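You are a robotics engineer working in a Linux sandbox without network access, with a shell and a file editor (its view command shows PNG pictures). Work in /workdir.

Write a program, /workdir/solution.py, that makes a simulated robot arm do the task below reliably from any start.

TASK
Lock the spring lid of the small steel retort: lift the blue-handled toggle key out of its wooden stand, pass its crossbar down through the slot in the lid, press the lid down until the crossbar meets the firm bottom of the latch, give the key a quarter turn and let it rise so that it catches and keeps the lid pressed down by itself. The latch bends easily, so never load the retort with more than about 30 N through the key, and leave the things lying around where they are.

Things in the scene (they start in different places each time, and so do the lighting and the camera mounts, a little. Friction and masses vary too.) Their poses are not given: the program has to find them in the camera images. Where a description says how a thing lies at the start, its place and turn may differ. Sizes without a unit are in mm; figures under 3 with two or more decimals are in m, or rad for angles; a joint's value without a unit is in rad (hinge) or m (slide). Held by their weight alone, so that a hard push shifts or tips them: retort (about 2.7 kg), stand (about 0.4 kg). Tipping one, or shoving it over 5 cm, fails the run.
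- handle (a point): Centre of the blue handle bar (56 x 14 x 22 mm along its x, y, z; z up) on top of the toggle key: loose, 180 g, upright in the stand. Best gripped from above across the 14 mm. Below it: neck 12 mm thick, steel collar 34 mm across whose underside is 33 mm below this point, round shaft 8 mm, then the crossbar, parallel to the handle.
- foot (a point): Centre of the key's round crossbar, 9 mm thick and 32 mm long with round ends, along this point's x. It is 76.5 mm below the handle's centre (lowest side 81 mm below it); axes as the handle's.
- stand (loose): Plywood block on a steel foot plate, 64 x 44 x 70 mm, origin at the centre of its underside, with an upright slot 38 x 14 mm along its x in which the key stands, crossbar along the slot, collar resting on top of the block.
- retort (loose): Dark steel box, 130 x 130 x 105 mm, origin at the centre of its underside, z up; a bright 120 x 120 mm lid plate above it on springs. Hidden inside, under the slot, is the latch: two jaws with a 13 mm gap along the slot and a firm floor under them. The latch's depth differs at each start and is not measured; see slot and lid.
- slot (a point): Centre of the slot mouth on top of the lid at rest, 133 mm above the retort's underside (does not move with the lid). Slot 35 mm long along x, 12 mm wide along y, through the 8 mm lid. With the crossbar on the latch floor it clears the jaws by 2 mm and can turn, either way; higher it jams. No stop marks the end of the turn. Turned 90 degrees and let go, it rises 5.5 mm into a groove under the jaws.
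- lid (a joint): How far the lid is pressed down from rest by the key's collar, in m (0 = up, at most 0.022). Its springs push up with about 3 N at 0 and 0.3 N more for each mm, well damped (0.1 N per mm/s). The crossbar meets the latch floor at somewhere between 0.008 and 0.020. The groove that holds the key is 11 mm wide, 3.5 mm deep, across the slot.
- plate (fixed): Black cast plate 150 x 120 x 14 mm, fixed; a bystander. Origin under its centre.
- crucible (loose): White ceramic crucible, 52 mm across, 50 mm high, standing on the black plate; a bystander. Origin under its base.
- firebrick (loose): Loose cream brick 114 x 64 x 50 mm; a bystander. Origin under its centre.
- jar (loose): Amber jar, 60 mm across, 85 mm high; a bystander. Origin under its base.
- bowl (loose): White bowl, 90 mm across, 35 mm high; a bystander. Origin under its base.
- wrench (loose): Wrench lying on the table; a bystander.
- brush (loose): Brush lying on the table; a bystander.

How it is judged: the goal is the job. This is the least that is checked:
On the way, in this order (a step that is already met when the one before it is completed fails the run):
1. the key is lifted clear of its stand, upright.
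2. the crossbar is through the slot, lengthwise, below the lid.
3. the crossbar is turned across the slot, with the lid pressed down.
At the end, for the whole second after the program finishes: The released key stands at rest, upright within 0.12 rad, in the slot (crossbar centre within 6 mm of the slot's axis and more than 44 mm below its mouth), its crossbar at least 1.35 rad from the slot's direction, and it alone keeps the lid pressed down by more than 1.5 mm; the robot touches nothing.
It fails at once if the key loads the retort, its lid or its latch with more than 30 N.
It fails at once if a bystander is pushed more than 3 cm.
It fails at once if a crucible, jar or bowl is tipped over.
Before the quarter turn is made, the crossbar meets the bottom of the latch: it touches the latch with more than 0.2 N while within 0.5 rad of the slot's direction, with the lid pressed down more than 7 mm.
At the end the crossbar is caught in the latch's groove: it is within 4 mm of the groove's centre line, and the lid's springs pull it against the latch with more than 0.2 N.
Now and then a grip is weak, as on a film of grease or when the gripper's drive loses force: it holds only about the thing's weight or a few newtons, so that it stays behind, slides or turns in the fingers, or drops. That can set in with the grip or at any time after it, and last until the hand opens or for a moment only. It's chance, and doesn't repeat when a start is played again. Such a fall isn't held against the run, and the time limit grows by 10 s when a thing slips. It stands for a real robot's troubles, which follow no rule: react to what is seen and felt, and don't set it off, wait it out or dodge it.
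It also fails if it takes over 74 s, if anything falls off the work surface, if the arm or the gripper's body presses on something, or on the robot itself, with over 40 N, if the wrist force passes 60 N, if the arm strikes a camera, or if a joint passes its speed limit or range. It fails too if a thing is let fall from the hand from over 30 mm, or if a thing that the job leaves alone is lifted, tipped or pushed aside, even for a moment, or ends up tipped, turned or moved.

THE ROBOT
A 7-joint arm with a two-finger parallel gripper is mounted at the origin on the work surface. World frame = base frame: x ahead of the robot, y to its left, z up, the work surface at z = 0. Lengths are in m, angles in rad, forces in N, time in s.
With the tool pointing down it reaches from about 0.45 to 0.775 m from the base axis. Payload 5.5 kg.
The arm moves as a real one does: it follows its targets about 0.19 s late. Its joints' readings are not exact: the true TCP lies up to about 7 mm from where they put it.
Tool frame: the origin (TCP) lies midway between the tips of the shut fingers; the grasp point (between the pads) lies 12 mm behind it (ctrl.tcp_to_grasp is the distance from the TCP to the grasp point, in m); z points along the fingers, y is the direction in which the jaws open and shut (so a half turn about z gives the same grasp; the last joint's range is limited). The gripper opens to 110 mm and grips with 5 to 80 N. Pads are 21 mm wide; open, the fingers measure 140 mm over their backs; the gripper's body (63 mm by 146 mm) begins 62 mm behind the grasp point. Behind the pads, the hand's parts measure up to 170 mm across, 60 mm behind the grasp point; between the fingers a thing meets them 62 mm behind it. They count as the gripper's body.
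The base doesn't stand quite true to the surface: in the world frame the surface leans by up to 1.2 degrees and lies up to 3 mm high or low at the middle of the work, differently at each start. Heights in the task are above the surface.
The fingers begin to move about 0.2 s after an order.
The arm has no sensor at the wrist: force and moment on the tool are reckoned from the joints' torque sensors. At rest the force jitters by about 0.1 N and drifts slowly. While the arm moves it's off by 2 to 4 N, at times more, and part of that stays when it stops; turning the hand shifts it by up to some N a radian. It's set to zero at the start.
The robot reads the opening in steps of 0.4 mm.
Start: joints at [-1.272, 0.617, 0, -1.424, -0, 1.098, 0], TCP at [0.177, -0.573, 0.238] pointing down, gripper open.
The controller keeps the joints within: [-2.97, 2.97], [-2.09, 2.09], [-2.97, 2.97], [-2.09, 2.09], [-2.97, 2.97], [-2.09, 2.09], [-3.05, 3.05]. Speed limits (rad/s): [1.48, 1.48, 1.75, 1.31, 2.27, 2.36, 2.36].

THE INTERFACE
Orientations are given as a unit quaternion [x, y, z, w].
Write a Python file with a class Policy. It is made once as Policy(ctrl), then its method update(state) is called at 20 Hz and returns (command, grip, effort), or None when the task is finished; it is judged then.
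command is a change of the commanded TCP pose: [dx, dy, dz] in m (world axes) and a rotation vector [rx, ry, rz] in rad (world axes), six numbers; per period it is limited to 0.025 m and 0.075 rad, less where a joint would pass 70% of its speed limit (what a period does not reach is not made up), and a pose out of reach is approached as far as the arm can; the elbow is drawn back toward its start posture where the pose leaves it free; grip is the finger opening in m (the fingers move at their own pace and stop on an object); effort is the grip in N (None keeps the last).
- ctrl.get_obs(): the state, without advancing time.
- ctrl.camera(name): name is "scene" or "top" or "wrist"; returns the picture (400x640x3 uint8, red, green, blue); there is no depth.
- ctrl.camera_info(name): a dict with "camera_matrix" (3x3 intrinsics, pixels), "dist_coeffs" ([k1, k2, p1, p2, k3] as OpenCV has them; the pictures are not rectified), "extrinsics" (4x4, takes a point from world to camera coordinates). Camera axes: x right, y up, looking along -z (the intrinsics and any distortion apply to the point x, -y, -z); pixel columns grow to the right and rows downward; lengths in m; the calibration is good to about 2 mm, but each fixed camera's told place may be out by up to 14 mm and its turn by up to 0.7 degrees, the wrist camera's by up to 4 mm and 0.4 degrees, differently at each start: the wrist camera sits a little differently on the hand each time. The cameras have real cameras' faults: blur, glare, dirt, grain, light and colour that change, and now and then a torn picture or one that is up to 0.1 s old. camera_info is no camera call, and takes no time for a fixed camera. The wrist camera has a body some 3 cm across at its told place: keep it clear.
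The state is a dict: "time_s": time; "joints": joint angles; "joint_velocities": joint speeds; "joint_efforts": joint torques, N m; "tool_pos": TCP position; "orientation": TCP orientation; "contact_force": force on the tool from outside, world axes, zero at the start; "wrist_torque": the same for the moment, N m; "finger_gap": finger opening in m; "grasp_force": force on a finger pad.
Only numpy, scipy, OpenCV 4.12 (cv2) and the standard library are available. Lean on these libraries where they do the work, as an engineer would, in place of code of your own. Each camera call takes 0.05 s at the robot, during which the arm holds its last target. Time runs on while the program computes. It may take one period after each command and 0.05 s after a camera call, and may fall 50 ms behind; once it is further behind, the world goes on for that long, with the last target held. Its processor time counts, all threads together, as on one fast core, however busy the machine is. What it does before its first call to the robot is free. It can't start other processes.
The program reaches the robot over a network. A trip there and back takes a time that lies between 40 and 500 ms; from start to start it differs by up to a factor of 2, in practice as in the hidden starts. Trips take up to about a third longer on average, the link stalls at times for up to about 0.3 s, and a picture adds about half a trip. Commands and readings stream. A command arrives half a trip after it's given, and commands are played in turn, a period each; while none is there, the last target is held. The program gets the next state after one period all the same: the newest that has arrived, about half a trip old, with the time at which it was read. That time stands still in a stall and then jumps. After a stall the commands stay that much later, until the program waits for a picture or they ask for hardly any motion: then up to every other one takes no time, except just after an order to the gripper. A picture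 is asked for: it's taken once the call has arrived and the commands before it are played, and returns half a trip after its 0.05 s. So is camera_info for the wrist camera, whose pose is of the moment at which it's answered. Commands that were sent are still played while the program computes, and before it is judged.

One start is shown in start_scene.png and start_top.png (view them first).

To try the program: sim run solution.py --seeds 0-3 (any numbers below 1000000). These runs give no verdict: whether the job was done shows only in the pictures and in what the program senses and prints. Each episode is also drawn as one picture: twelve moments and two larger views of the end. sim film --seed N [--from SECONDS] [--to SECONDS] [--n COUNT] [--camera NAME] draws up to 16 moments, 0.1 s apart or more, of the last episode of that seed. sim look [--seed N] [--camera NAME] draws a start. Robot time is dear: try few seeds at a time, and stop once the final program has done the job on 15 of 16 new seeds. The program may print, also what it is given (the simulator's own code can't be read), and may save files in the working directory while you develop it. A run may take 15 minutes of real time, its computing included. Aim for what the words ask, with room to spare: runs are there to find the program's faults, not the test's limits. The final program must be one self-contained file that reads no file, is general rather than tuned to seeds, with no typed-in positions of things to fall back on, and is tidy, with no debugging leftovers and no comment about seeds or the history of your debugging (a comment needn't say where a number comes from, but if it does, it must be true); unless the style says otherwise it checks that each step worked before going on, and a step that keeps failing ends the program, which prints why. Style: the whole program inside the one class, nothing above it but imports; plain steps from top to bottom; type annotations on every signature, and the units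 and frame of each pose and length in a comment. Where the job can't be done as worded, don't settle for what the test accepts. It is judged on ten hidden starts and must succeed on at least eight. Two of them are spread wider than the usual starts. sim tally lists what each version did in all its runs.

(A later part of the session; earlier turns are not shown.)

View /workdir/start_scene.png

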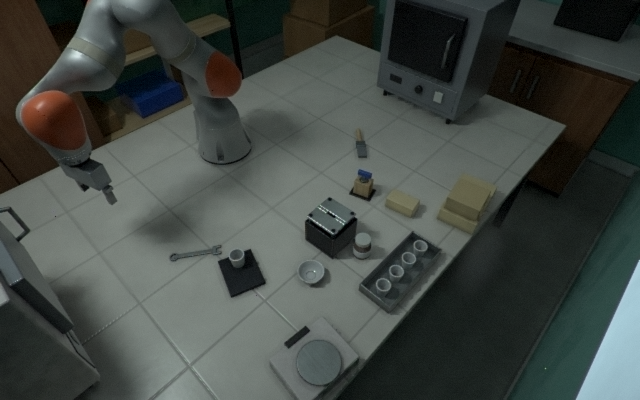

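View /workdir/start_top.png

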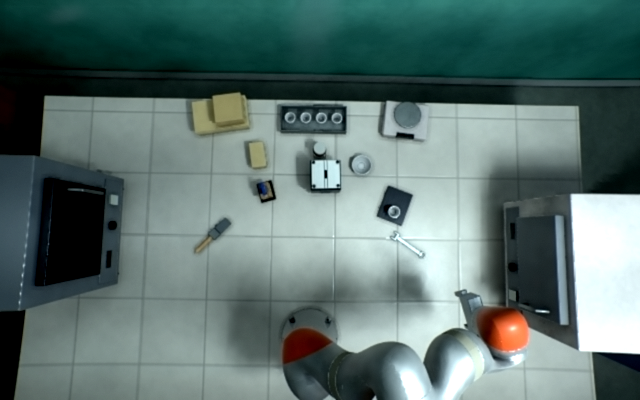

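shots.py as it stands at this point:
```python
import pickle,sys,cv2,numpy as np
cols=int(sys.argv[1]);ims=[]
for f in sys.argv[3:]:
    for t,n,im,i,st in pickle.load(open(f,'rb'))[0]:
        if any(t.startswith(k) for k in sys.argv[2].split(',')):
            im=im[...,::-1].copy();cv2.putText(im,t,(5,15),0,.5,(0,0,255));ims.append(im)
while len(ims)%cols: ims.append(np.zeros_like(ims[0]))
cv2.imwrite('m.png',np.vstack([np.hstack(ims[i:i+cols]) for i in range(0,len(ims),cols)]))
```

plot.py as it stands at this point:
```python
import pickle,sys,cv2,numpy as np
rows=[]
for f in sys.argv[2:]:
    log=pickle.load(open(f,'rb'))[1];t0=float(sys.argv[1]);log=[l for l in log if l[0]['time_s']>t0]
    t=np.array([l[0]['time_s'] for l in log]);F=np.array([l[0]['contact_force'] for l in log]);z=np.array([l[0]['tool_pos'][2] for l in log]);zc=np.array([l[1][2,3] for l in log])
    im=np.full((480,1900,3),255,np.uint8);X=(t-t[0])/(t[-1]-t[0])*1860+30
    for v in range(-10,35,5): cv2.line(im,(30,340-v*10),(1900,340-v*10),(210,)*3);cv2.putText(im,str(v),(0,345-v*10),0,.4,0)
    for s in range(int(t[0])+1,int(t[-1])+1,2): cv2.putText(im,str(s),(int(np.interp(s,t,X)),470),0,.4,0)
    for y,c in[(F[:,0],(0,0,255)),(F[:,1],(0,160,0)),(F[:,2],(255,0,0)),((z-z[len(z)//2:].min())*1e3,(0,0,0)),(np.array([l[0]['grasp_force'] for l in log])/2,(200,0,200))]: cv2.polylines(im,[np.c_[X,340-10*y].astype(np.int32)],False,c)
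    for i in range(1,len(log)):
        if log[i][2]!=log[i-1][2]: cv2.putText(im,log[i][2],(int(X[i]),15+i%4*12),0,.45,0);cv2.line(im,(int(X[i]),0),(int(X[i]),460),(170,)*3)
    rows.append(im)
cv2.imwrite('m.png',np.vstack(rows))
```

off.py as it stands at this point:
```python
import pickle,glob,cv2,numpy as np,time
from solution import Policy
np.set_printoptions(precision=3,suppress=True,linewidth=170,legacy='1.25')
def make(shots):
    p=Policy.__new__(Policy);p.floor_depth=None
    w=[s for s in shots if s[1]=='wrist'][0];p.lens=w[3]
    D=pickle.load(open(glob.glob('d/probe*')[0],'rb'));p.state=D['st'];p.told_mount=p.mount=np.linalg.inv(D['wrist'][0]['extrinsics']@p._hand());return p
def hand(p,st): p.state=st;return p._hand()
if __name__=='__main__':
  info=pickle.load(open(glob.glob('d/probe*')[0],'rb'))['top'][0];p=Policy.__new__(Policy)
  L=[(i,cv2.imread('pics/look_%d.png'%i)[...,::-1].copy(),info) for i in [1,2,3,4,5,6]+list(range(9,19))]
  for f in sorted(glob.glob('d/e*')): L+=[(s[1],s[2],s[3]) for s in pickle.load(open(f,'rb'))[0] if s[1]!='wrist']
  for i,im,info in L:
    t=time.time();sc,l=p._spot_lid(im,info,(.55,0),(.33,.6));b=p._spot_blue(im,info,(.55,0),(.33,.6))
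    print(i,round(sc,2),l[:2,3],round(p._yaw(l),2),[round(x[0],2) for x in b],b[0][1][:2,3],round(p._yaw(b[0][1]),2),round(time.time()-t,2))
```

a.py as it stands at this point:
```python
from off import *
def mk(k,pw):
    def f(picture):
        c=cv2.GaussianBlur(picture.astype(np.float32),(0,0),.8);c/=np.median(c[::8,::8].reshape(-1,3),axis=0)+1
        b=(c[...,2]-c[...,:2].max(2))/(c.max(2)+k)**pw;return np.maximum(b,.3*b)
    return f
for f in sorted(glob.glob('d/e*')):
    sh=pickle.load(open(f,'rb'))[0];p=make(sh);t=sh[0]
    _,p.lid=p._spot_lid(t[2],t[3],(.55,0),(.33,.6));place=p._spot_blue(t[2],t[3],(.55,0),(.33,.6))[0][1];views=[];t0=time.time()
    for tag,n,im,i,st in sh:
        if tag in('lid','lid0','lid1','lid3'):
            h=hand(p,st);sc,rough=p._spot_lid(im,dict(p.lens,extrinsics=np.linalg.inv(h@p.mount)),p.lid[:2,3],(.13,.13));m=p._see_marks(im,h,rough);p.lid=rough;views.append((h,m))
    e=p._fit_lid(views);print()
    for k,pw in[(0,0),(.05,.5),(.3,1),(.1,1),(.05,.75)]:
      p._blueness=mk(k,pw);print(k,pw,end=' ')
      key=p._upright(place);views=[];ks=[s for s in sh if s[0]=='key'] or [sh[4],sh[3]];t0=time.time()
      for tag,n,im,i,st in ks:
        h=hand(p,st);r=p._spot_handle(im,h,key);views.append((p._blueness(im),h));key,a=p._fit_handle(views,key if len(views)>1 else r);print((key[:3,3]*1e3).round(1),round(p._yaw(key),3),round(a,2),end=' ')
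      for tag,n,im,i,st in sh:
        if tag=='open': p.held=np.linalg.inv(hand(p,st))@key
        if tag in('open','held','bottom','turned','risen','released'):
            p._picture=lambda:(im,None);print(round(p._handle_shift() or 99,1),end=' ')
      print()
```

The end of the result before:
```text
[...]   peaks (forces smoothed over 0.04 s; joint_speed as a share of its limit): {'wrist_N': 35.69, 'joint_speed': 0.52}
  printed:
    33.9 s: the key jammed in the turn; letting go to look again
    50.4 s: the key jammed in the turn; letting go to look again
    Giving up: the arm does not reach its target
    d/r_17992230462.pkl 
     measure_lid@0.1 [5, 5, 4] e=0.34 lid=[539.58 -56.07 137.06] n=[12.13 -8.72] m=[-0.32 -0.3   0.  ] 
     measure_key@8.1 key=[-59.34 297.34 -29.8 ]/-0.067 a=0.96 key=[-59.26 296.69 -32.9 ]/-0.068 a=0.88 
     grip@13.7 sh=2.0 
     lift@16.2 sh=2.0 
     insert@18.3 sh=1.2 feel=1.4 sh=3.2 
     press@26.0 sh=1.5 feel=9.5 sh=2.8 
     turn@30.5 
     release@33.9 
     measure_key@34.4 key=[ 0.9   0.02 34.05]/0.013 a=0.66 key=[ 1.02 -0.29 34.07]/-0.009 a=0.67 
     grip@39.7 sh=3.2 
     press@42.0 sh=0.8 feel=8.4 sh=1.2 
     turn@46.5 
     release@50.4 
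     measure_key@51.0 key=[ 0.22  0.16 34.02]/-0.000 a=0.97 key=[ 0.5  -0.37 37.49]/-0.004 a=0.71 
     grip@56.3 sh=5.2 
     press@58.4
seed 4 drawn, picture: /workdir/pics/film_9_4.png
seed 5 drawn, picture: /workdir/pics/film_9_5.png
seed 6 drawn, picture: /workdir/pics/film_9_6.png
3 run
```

```bash
cd /workdir; python3 shots.py 4 measure_lid d/r_17992230187.pkl; cp m.png m2.png; python3 plot.py 22 d/r_17992230354.pkl d/r_17992230462.pkl; python3 -c "
import pickle,glob,numpy as np
np.set_printoptions(precision=2,suppress=True)
log=pickle.load(open('d/r_17992230462.pkl','rb'))[1]
for st,T,tag in log:
  if 29.5<st['time_s']<34:print(tag,'%.2f %.2f %.3f'%(st['time_s'],st['tool_pos'][2]*1e3,st['joints'][6]),st['contact_force'],st['wrist_torque'],st['finger_gap'])
"
```

View /workdir/m.png

View /workdir/m2.png

```text
press 29.54 145.43 -0.005 [-4.71 -1.68  5.18] [-0.23  0.62  0.31] 0.013986
press 29.59 145.36 -0.005 [-4.31 -1.5   5.05] [-0.22  0.57  0.28] 0.013986
press 29.65 145.27 -0.005 [-4.41 -1.52  4.96] [-0.26  0.61  0.3 ] 0.013986
press 29.70 145.23 -0.005 [-4.32 -1.83  5.17] [-0.27  0.57  0.23] 0.013986
press 29.75 145.13 -0.005 [-4.35 -1.75  6.38] [-0.25  0.58  0.24] 0.013986
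press 29.80 145.14 -0.005 [-4.69 -1.72  7.47] [-0.22  0.63  0.26] 0.013986
press 29.83 145.14 -0.005 [-4.78 -1.64  8.08] [-0.21  0.66  0.26] 0.013986
press 29.89 145.12 -0.005 [-5.1  -1.57  9.65] [-0.17  0.72  0.27] 0.013986
press 29.94 145.06 -0.005 [-5.49 -1.43 10.96] [-0.15  0.78  0.3 ] 0.013986
press 30.00 145.09 -0.005 [-5.4  -1.35 10.28] [-0.14  0.78  0.32] 0.013986
press 30.03 145.15 -0.005 [-4.62 -1.23  5.96] [-0.12  0.6   0.33] 0.013986
press 30.08 145.38 -0.005 [-4.18 -1.37  4.53] [-0.19  0.53  0.32] 0.013986
press 30.14 145.64 -0.005 [-4.27 -1.37  4.86] [-0.16  0.53  0.32] 0.013986
press 30.19 145.80 -0.005 [-4.31 -1.27  4.62] [-0.18  0.56  0.32] 0.013986
press 30.25 145.88 -0.005 [-4.39 -1.5   4.47] [-0.24  0.59  0.31] 0.013986
press 30.29 145.95 -0.005 [-4.37 -1.57  4.48] [-0.26  0.59  0.29] 0.013986
turn 30.57 146.06 -0.005 [-4.3  -1.62  4.48] [-0.26  0.59  0.29] 0.013986
turn 30.61 146.05 -0.005 [-4.34 -1.58  4.42] [-0.27  0.59  0.29] 0.013986
turn 30.66 146.07 -0.005 [-4.31 -1.67  4.44] [-0.27  0.59  0.29] 0.013986
turn 30.72 146.02 -0.007 [-4.26 -0.75  4.59] [-0.06  0.56  0.32] 0.013986
turn 30.76 146.02 -0.011 [-4.06 -1.16  4.82] [-0.12  0.51  0.24] 0.013986
turn 30.82 146.00 -0.019 [-3.99 -1.01  4.79] [-0.1   0.51  0.28] 0.013986
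turn 30.84 146.01 -0.023 [-4.01 -0.69  4.61] [-0.08  0.54  0.32] 0.013986
turn 30.84 146.01 -0.023 [-4.01 -0.69  4.61] [-0.08  0.54  0.32] 0.013986
turn 30.97 146.03 -0.050 [-4.73 -0.34  5.24] [0.06 0.56 0.47] 0.013986
turn 31.00 146.01 -0.058 [-4.86 -0.02  5.25] [0.1  0.6  0.54] 0.013986
turn 31.07 146.02 -0.069 [-5.41 -0.12  5.29] [0.1  0.66 0.6 ] 0.013986
turn 31.12 146.05 -0.077 [-5.33 -0.28  4.75] [-0.01  0.73  0.58] 0.013986
turn 31.15 146.02 -0.082 [-5.08 -0.65  4.64] [-0.06  0.7   0.53] 0.013986
turn 31.21 146.00 -0.094 [-5.64 -0.4   4.89] [0.   0.76 0.62] 0.013986
turn 31.26 146.01 -0.105 [-5.12 -1.23  4.8 ] [-0.13  0.68  0.46] 0.013986
turn 31.32 146.01 -0.119 [-5.44 -0.67  5.24] [0.02 0.68 0.57] 0.013986
turn 31.36 146.00 -0.130 [-5.1  -0.1   4.85] [0.06 0.68 0.61] 0.013986
turn 31.41 146.03 -0.142 [-5.48 -0.71  4.3 ] [-0.12  0.8   0.6 ] 0.013986
turn 31.47 146.02 -0.157 [-5.73 -0.63  4.44] [-0.09  0.81  0.65] 0.013986
turn 31.52 146.03 -0.170 [-6.3  -1.15  4.34] [-0.15  0.91  0.71] 0.013986
turn 31.56 146.01 -0.181 [-5.85 -0.73  3.73] [-0.2   0.91  0.67] 0.013986
turn 31.61 146.04 -0.195 [-5.63 -1.15  4.1 ] [-0.22  0.84  0.6 ] 0.013986
turn 31.66 146.03 -0.208 [-5.04 -0.65  3.97] [-0.15  0.77  0.58] 0.013986
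turn 31.71 146.05 -0.221 [-5.52 -1.2   3.59] [-0.29  0.88  0.62] 0.013986
turn 31.76 146.01 -0.235 [-5.71 -1.24  3.83] [-0.24  0.87  0.64] 0.013986
turn 31.82 146.05 -0.250 [-5.69 -1.18  3.54] [-0.28  0.9   0.66] 0.013986
turn 31.87 146.05 -0.264 [-5.36 -0.85  3.76] [-0.21  0.83  0.64] 0.013986
turn 31.90 146.04 -0.273 [-6.08 -0.67  3.76] [-0.18  0.94  0.78] 0.013986
turn 31.97 146.00 -0.291 [-5.6  -1.2   4.01] [-0.22  0.85  0.67] 0.013986
turn 32.02 146.01 -0.309 [-5.16 -0.3   4.74] [0.02 0.73 0.67] 0.013986
turn 32.07 146.03 -0.333 [-5.74 -1.49  5.16] [-0.08  0.8   0.7 ] 0.013986
turn 32.10 146.04 -0.353 [-5.92 -1.09  6.1 ] [0.12 0.77 0.77] 0.013986
turn 32.17 146.04 -0.397 [-4.94 -1.96  4.55] [-0.22  0.71  0.59] 0.013986
turn 32.21 146.01 -0.427 [-5.12 -2.    4.95] [-0.17  0.71  0.7 ] 0.013986
turn 32.26 146.03 -0.464 [-3.77 -1.73  4.22] [-0.23  0.54  0.54] 0.013986
turn 32.32 146.03 -0.509 [-5.23 -2.34  5.05] [-0.16  0.73  0.82] 0.013986
turn 32.37 146.02 -0.547 [-5.08 -1.55  5.53] [0.04 0.71 0.85] 0.013986
turn 32.41 146.01 -0.580 [-3.83 -1.68  5.06] [-0.05  0.54  0.64] 0.013986
turn 32.47 146.06 -0.626 [-4.85 -1.6   4.42] [-0.13  0.71  0.85] 0.013986
turn 32.51 145.98 -0.659 [-4.27 -1.35  4.96] [0.03 0.63 0.78] 0.013986
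turn 32.57 146.00 -0.706 [-4.08 -1.89  4.37] [-0.14  0.6   0.77] 0.013986
turn 32.61 146.01 -0.733 [-4.93 -2.43  4.89] [-0.12  0.74  0.98] 0.013986
turn 32.65 146.02 -0.751 [-4.86 -2.37  4.73] [-0.14  0.73  0.96] 0.013986
turn 32.72 146.04 -0.759 [-4.23 -2.35  4.54] [-0.16  0.62  0.91] 0.013986
turn 32.75 146.04 -0.755 [-4.81 -2.72  4.82] [-0.21  0.74  0.91] 0.013986
turn 32.81 146.00 -0.735 [-3.74 -1.73  4.05] [-0.19  0.59  0.66] 0.013986
turn 32.86 145.99 -0.706 [-4.15 -1.44  4.26] [-0.13  0.65  0.73] 0.013986
turn 32.92 145.98 -0.662 [-4.61 -2.33  3.83] [-0.33  0.72  0.79] 0.013986
turn 32.97 145.91 -0.617 [-4.49 -2.    4.46] [-0.18  0.68  0.76] 0.013986
turn 33.01 145.91 -0.577 [-4.7  -2.09  4.1 ] [-0.28  0.71  0.77] 0.013986
turn 33.07 145.91 -0.518 [-3.82 -2.83  4.14] [-0.38  0.57  0.58] 0.013986
turn 33.11 145.89 -0.475 [-3.62 -1.36  4.7 ] [-0.09  0.51  0.6 ] 0.013986
turn 33.15 145.94 -0.431 [-4.42 -0.63  2.95] [-0.28  0.71  0.76] 0.013986
turn 33.20 145.93 -0.377 [-4.63 -1.04  4.07] [-0.17  0.65  0.77] 0.013986
turn 33.24 145.93 -0.332 [-3.47 -1.39  5.54] [0.   0.34 0.54] 0.013986
turn 33.31 145.95 -0.261 [-3.54 -1.23  4.9 ] [-0.07  0.36  0.58] 0.013986
turn 33.37 145.97 -0.203 [-2.84 -1.55  5.07] [-0.1   0.23  0.41] 0.013986
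turn 33.42 145.99 -0.160 [-2.39 -1.47  4.75] [-0.15  0.18  0.32] 0.013986
turn 33.47 146.00 -0.123 [-2.32 -1.63  4.83] [-0.19  0.16  0.26] 0.013986
turn 33.49 146.02 -0.108 [-2.35 -0.6   4.64] [-0.05  0.18  0.39] 0.013986
turn 33.57 146.06 -0.074 [-2.76 -0.78  5.12] [-0.04  0.18  0.39] 0.013986
turn 33.62 146.03 -0.061 [-2.91 -1.45  5.03] [-0.14  0.21  0.34] 0.013986
turn 33.67 146.05 -0.052 [-3.41 -0.93  4.75] [-0.1   0.32  0.45] 0.013986
turn 33.70 146.07 -0.048 [-3.65 -0.63  5.08] [-0.01  0.31  0.51] 0.013986
turn 33.77 146.11 -0.043 [-3.61 -0.92  5.21] [-0.07  0.29  0.5 ] 0.013986
turn 33.81 146.07 -0.041 [-3.63 -1.07  5.69] [-0.01  0.24  0.48] 0.013986
turn 33.87 146.07 -0.039 [-3.32 -1.16  5.87] [-0.    0.18  0.42] 0.013986
release 33.92 146.10 -0.038 [-3.38 -1.03  5.9 ] [0.02 0.16 0.45] 0.013986
release 33.97 146.04 -0.037 [-3.25 -1.04  5.93] [0.04 0.14 0.43] 0.013986
```

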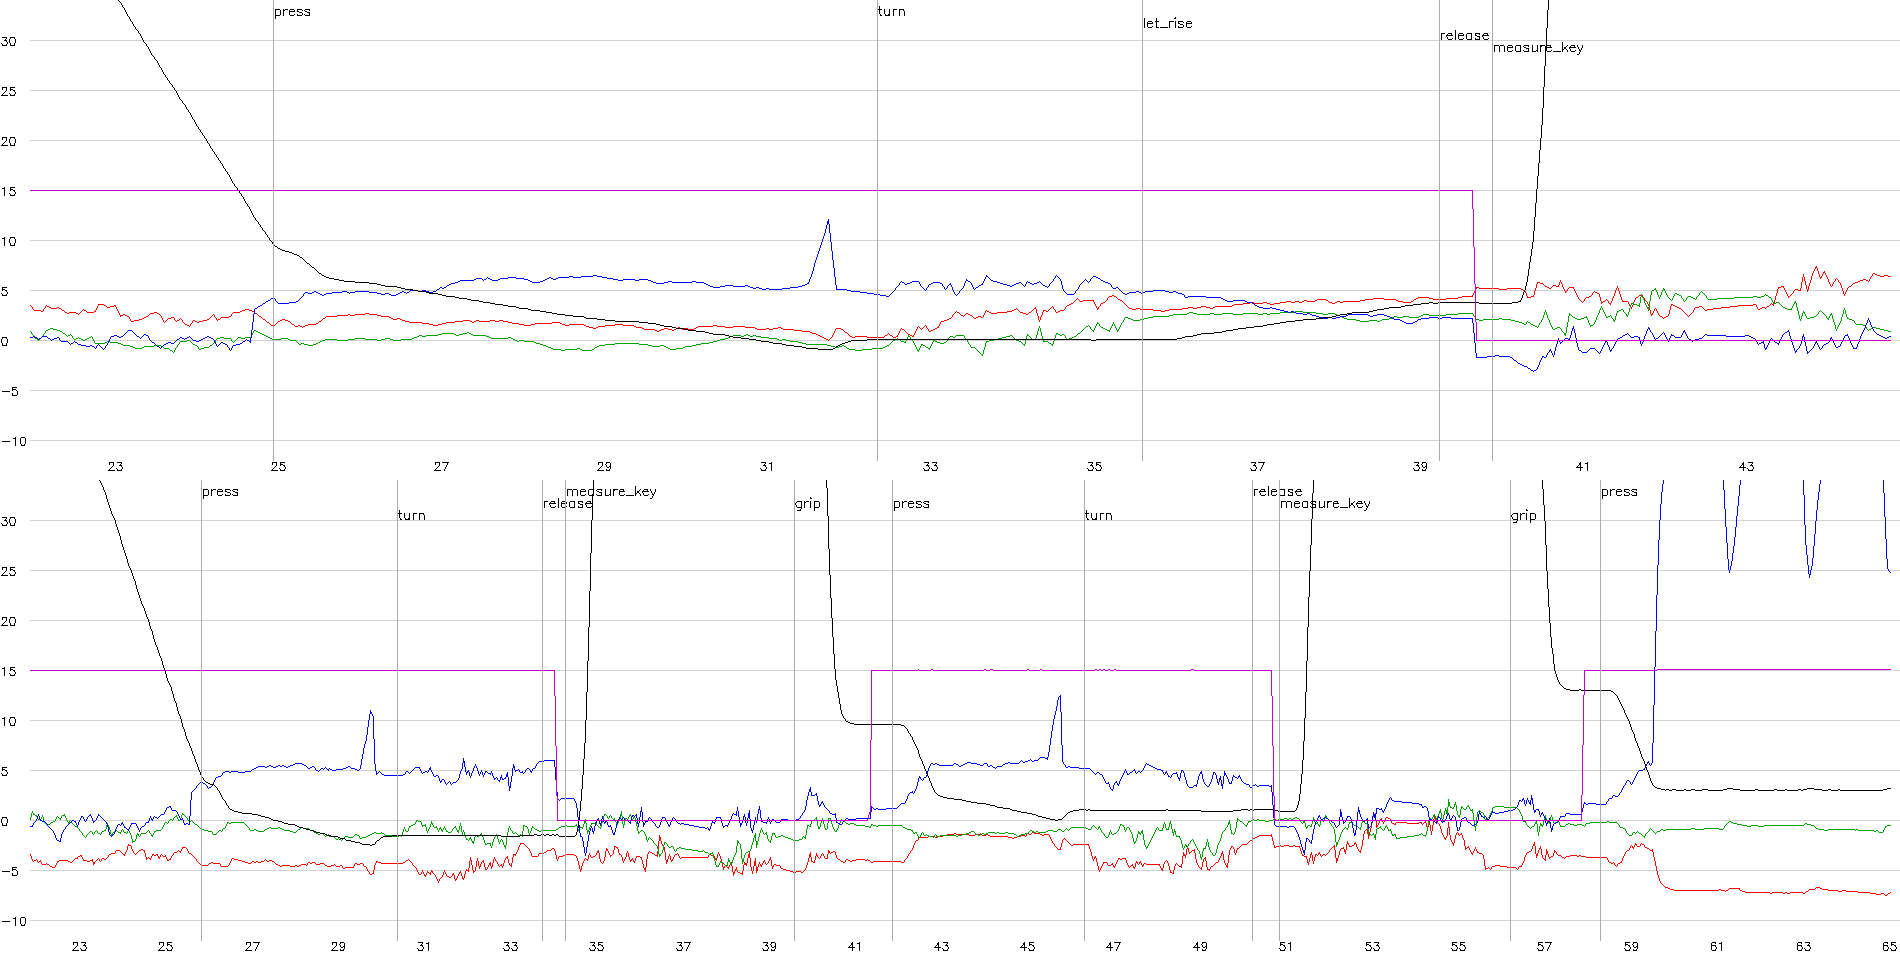

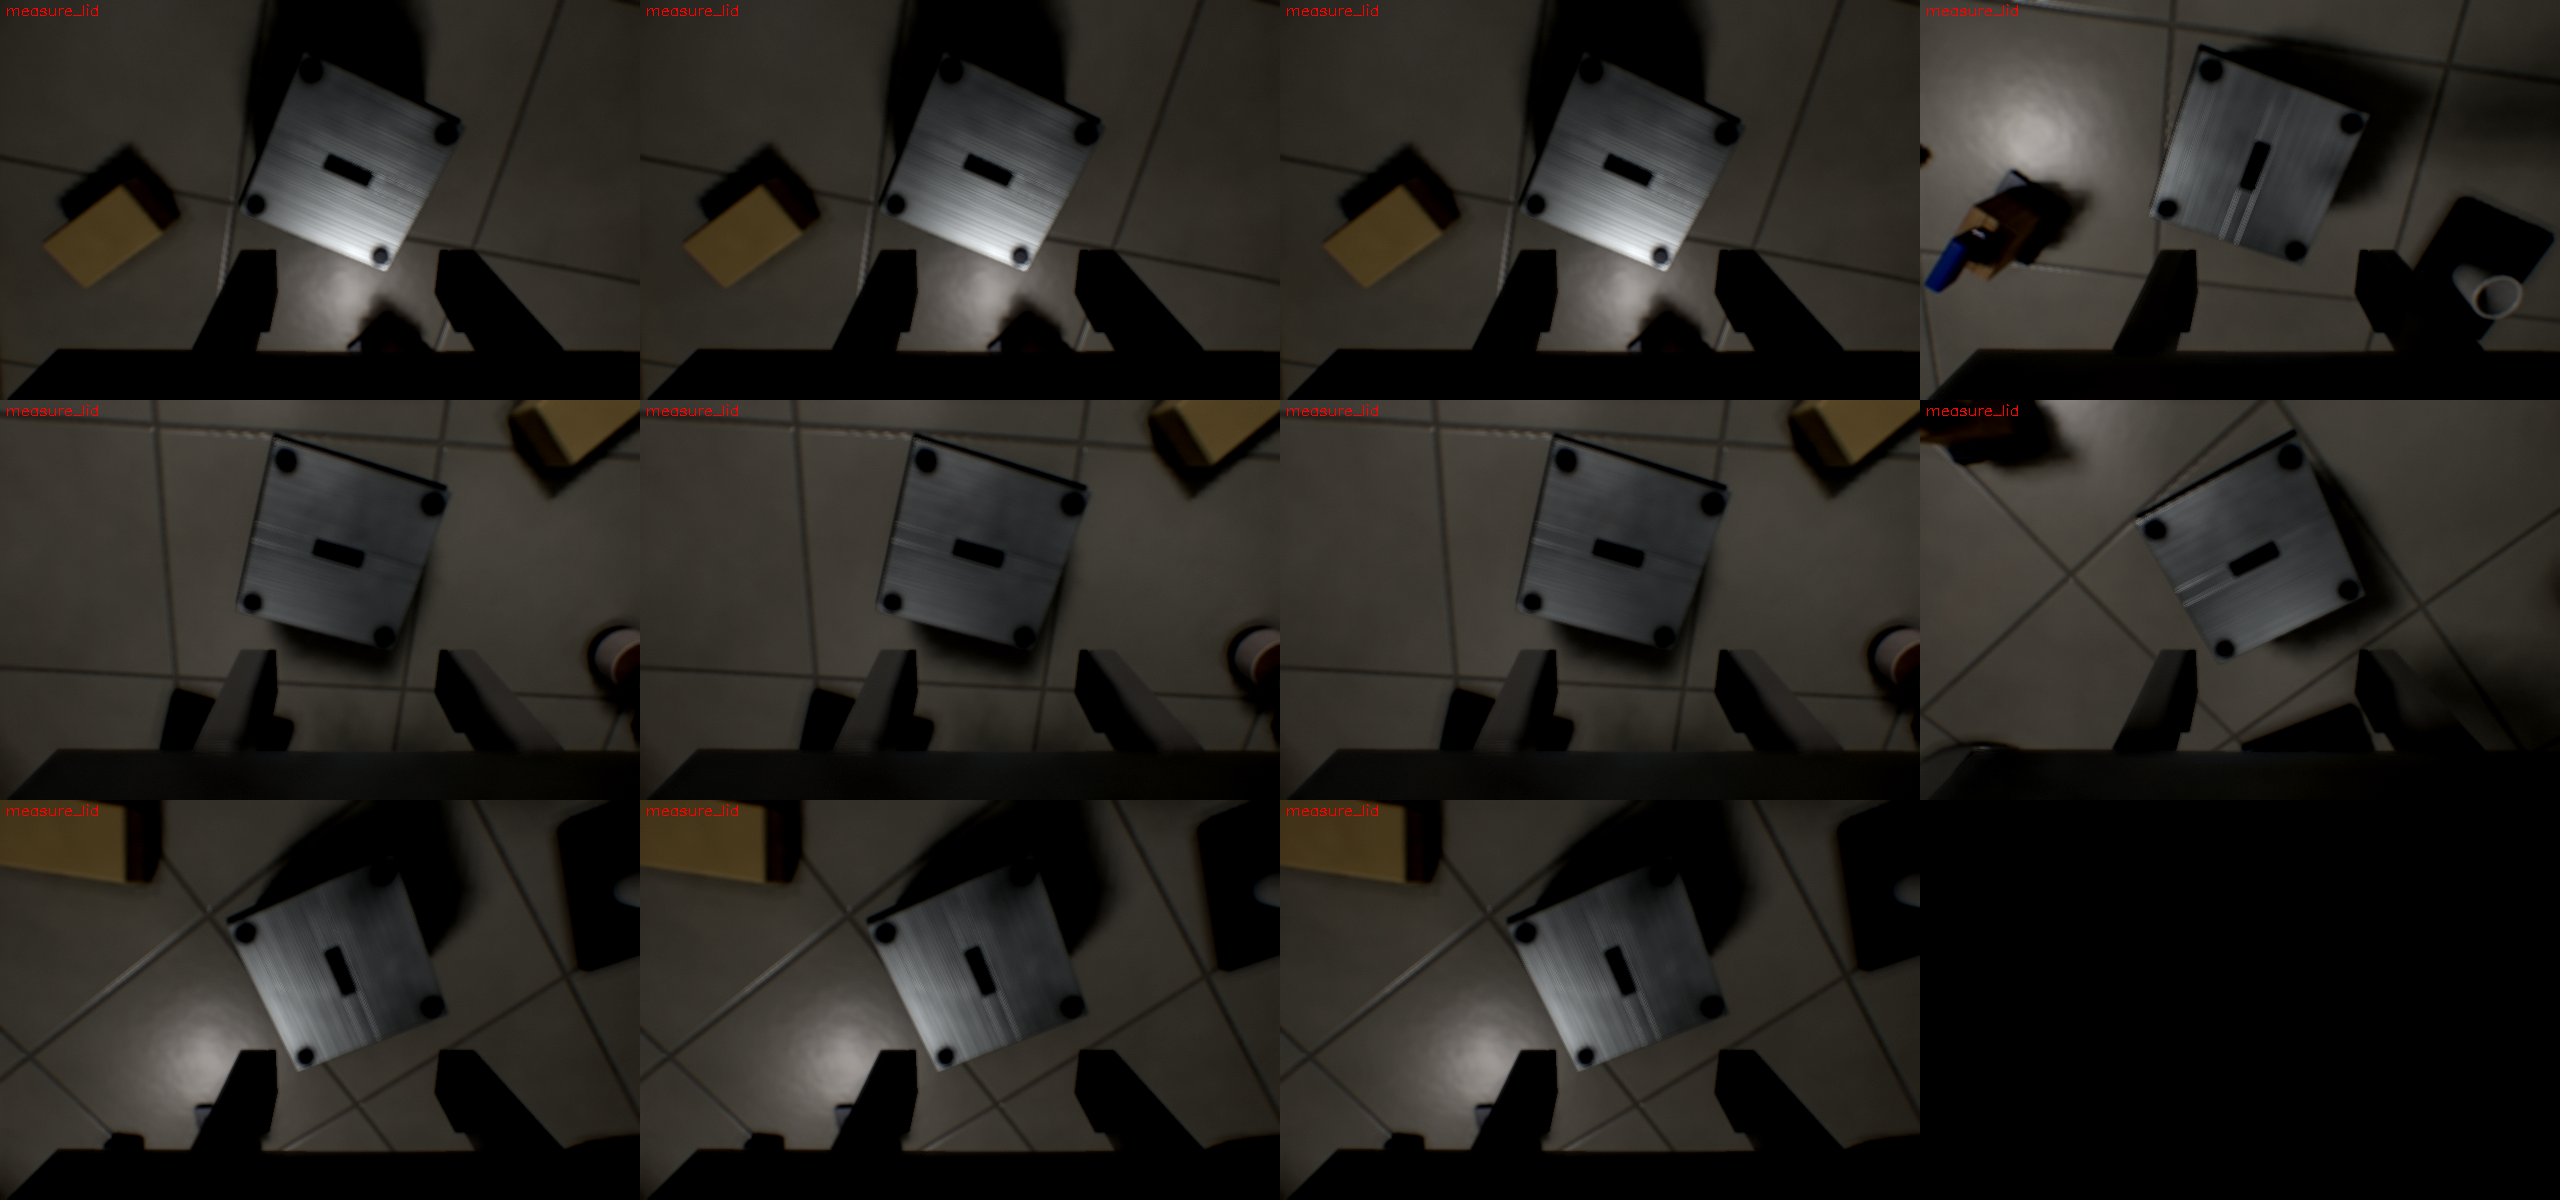

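```bash
cd /workdir; cat > a.py <<'E'
from off import *
def crop(im,c,w=22,Z=5):
    x,y=np.round(c).astype(int);o=cv2.copyMakeBorder(im,100,100,100,100,0)[y-w+100:y+w+100,x-w+100:x+w+100].astype(float);o=(255*(o/o.max())**.6).astype(np.uint8)[...,::-1]
    return cv2.resize(o,None,fx=Z,fy=Z,interpolation=cv2.INTER_CUBIC)
rows=[]
for f in sorted(glob.glob('d/r_*')):
    sh=pickle.load(open(f,'rb'))[0];p=make(sh);t=sh[0]
    _,p.lid=p._spot_lid(t[2],t[3],(.55,0),(.33,.6));views=[];row=[]
    for tag,n,im,i,st in sh:
        if tag=='measure_lid':
            h=hand(p,st);sc,rough=p._spot_lid(im,dict(p.lens,extrinsics=np.linalg.inv(h@p.mount)),p.lid[:2,3],(.13,.13));m=p._see_marks(im,h,rough);p.lid=rough;views.append((h,m));print(round(sc,2),rough[:2,3],len(m),end=' ')
    print(p._fit_lid(views),p.lid[:3,3])
    W=[s for s in sh if s[1]=='wrist']
    for tag,n,im,i,st in [W[0],[s for s in W if s[0] in('press','measure_lid')][-1],W[-1]][:3 if len(views)==3 else 2]:
        h=hand(p,st);row=[]
        for mk in p._marks():
            px=p._project(p.lens,np.linalg.inv(h@p.mount)@p.lid,mk.mean(0));o=crop(im,np.clip(px,0,[640,400]));cv2.drawMarker(o,(112,112),(0,0,255),0,6);row.append(o)
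        rows.append(np.hstack(row[1:]))
cv2.imwrite('m.png',np.hstack([np.vstack(rows[:4]),np.vstack(rows[4:8])]))
E
python3 a.py
```

View /workdir/m.png

```text
0.7 [0.507 0.077] 3 0.7 [0.506 0.076] 3 0.69 [0.505 0.078] 3 0.65 [0.51 0.08] 4 0.68 [0.509 0.082] 3 0.65 [0.508 0.081] 3 0.67 [0.507 0.083] 3 0.67 [0.509 0.082] 4 0.65 [0.508 0.078] 3 0.65 [0.51  0.077] 3 0.63 [0.509 0.076] 3 0.5794168552174028 [0.507 0.08  0.129]
0.75 [0.537 0.053] 5 0.8 [0.536 0.052] 5 0.72 [0.535 0.054] 5 0.31782142878855674 [0.536 0.052 0.131]
0.59 [ 0.537 -0.055] 5 0.57 [ 0.539 -0.056] 5 0.66 [ 0.541 -0.057] 4 0.31998896448686764 [ 0.54  -0.056  0.137]
```

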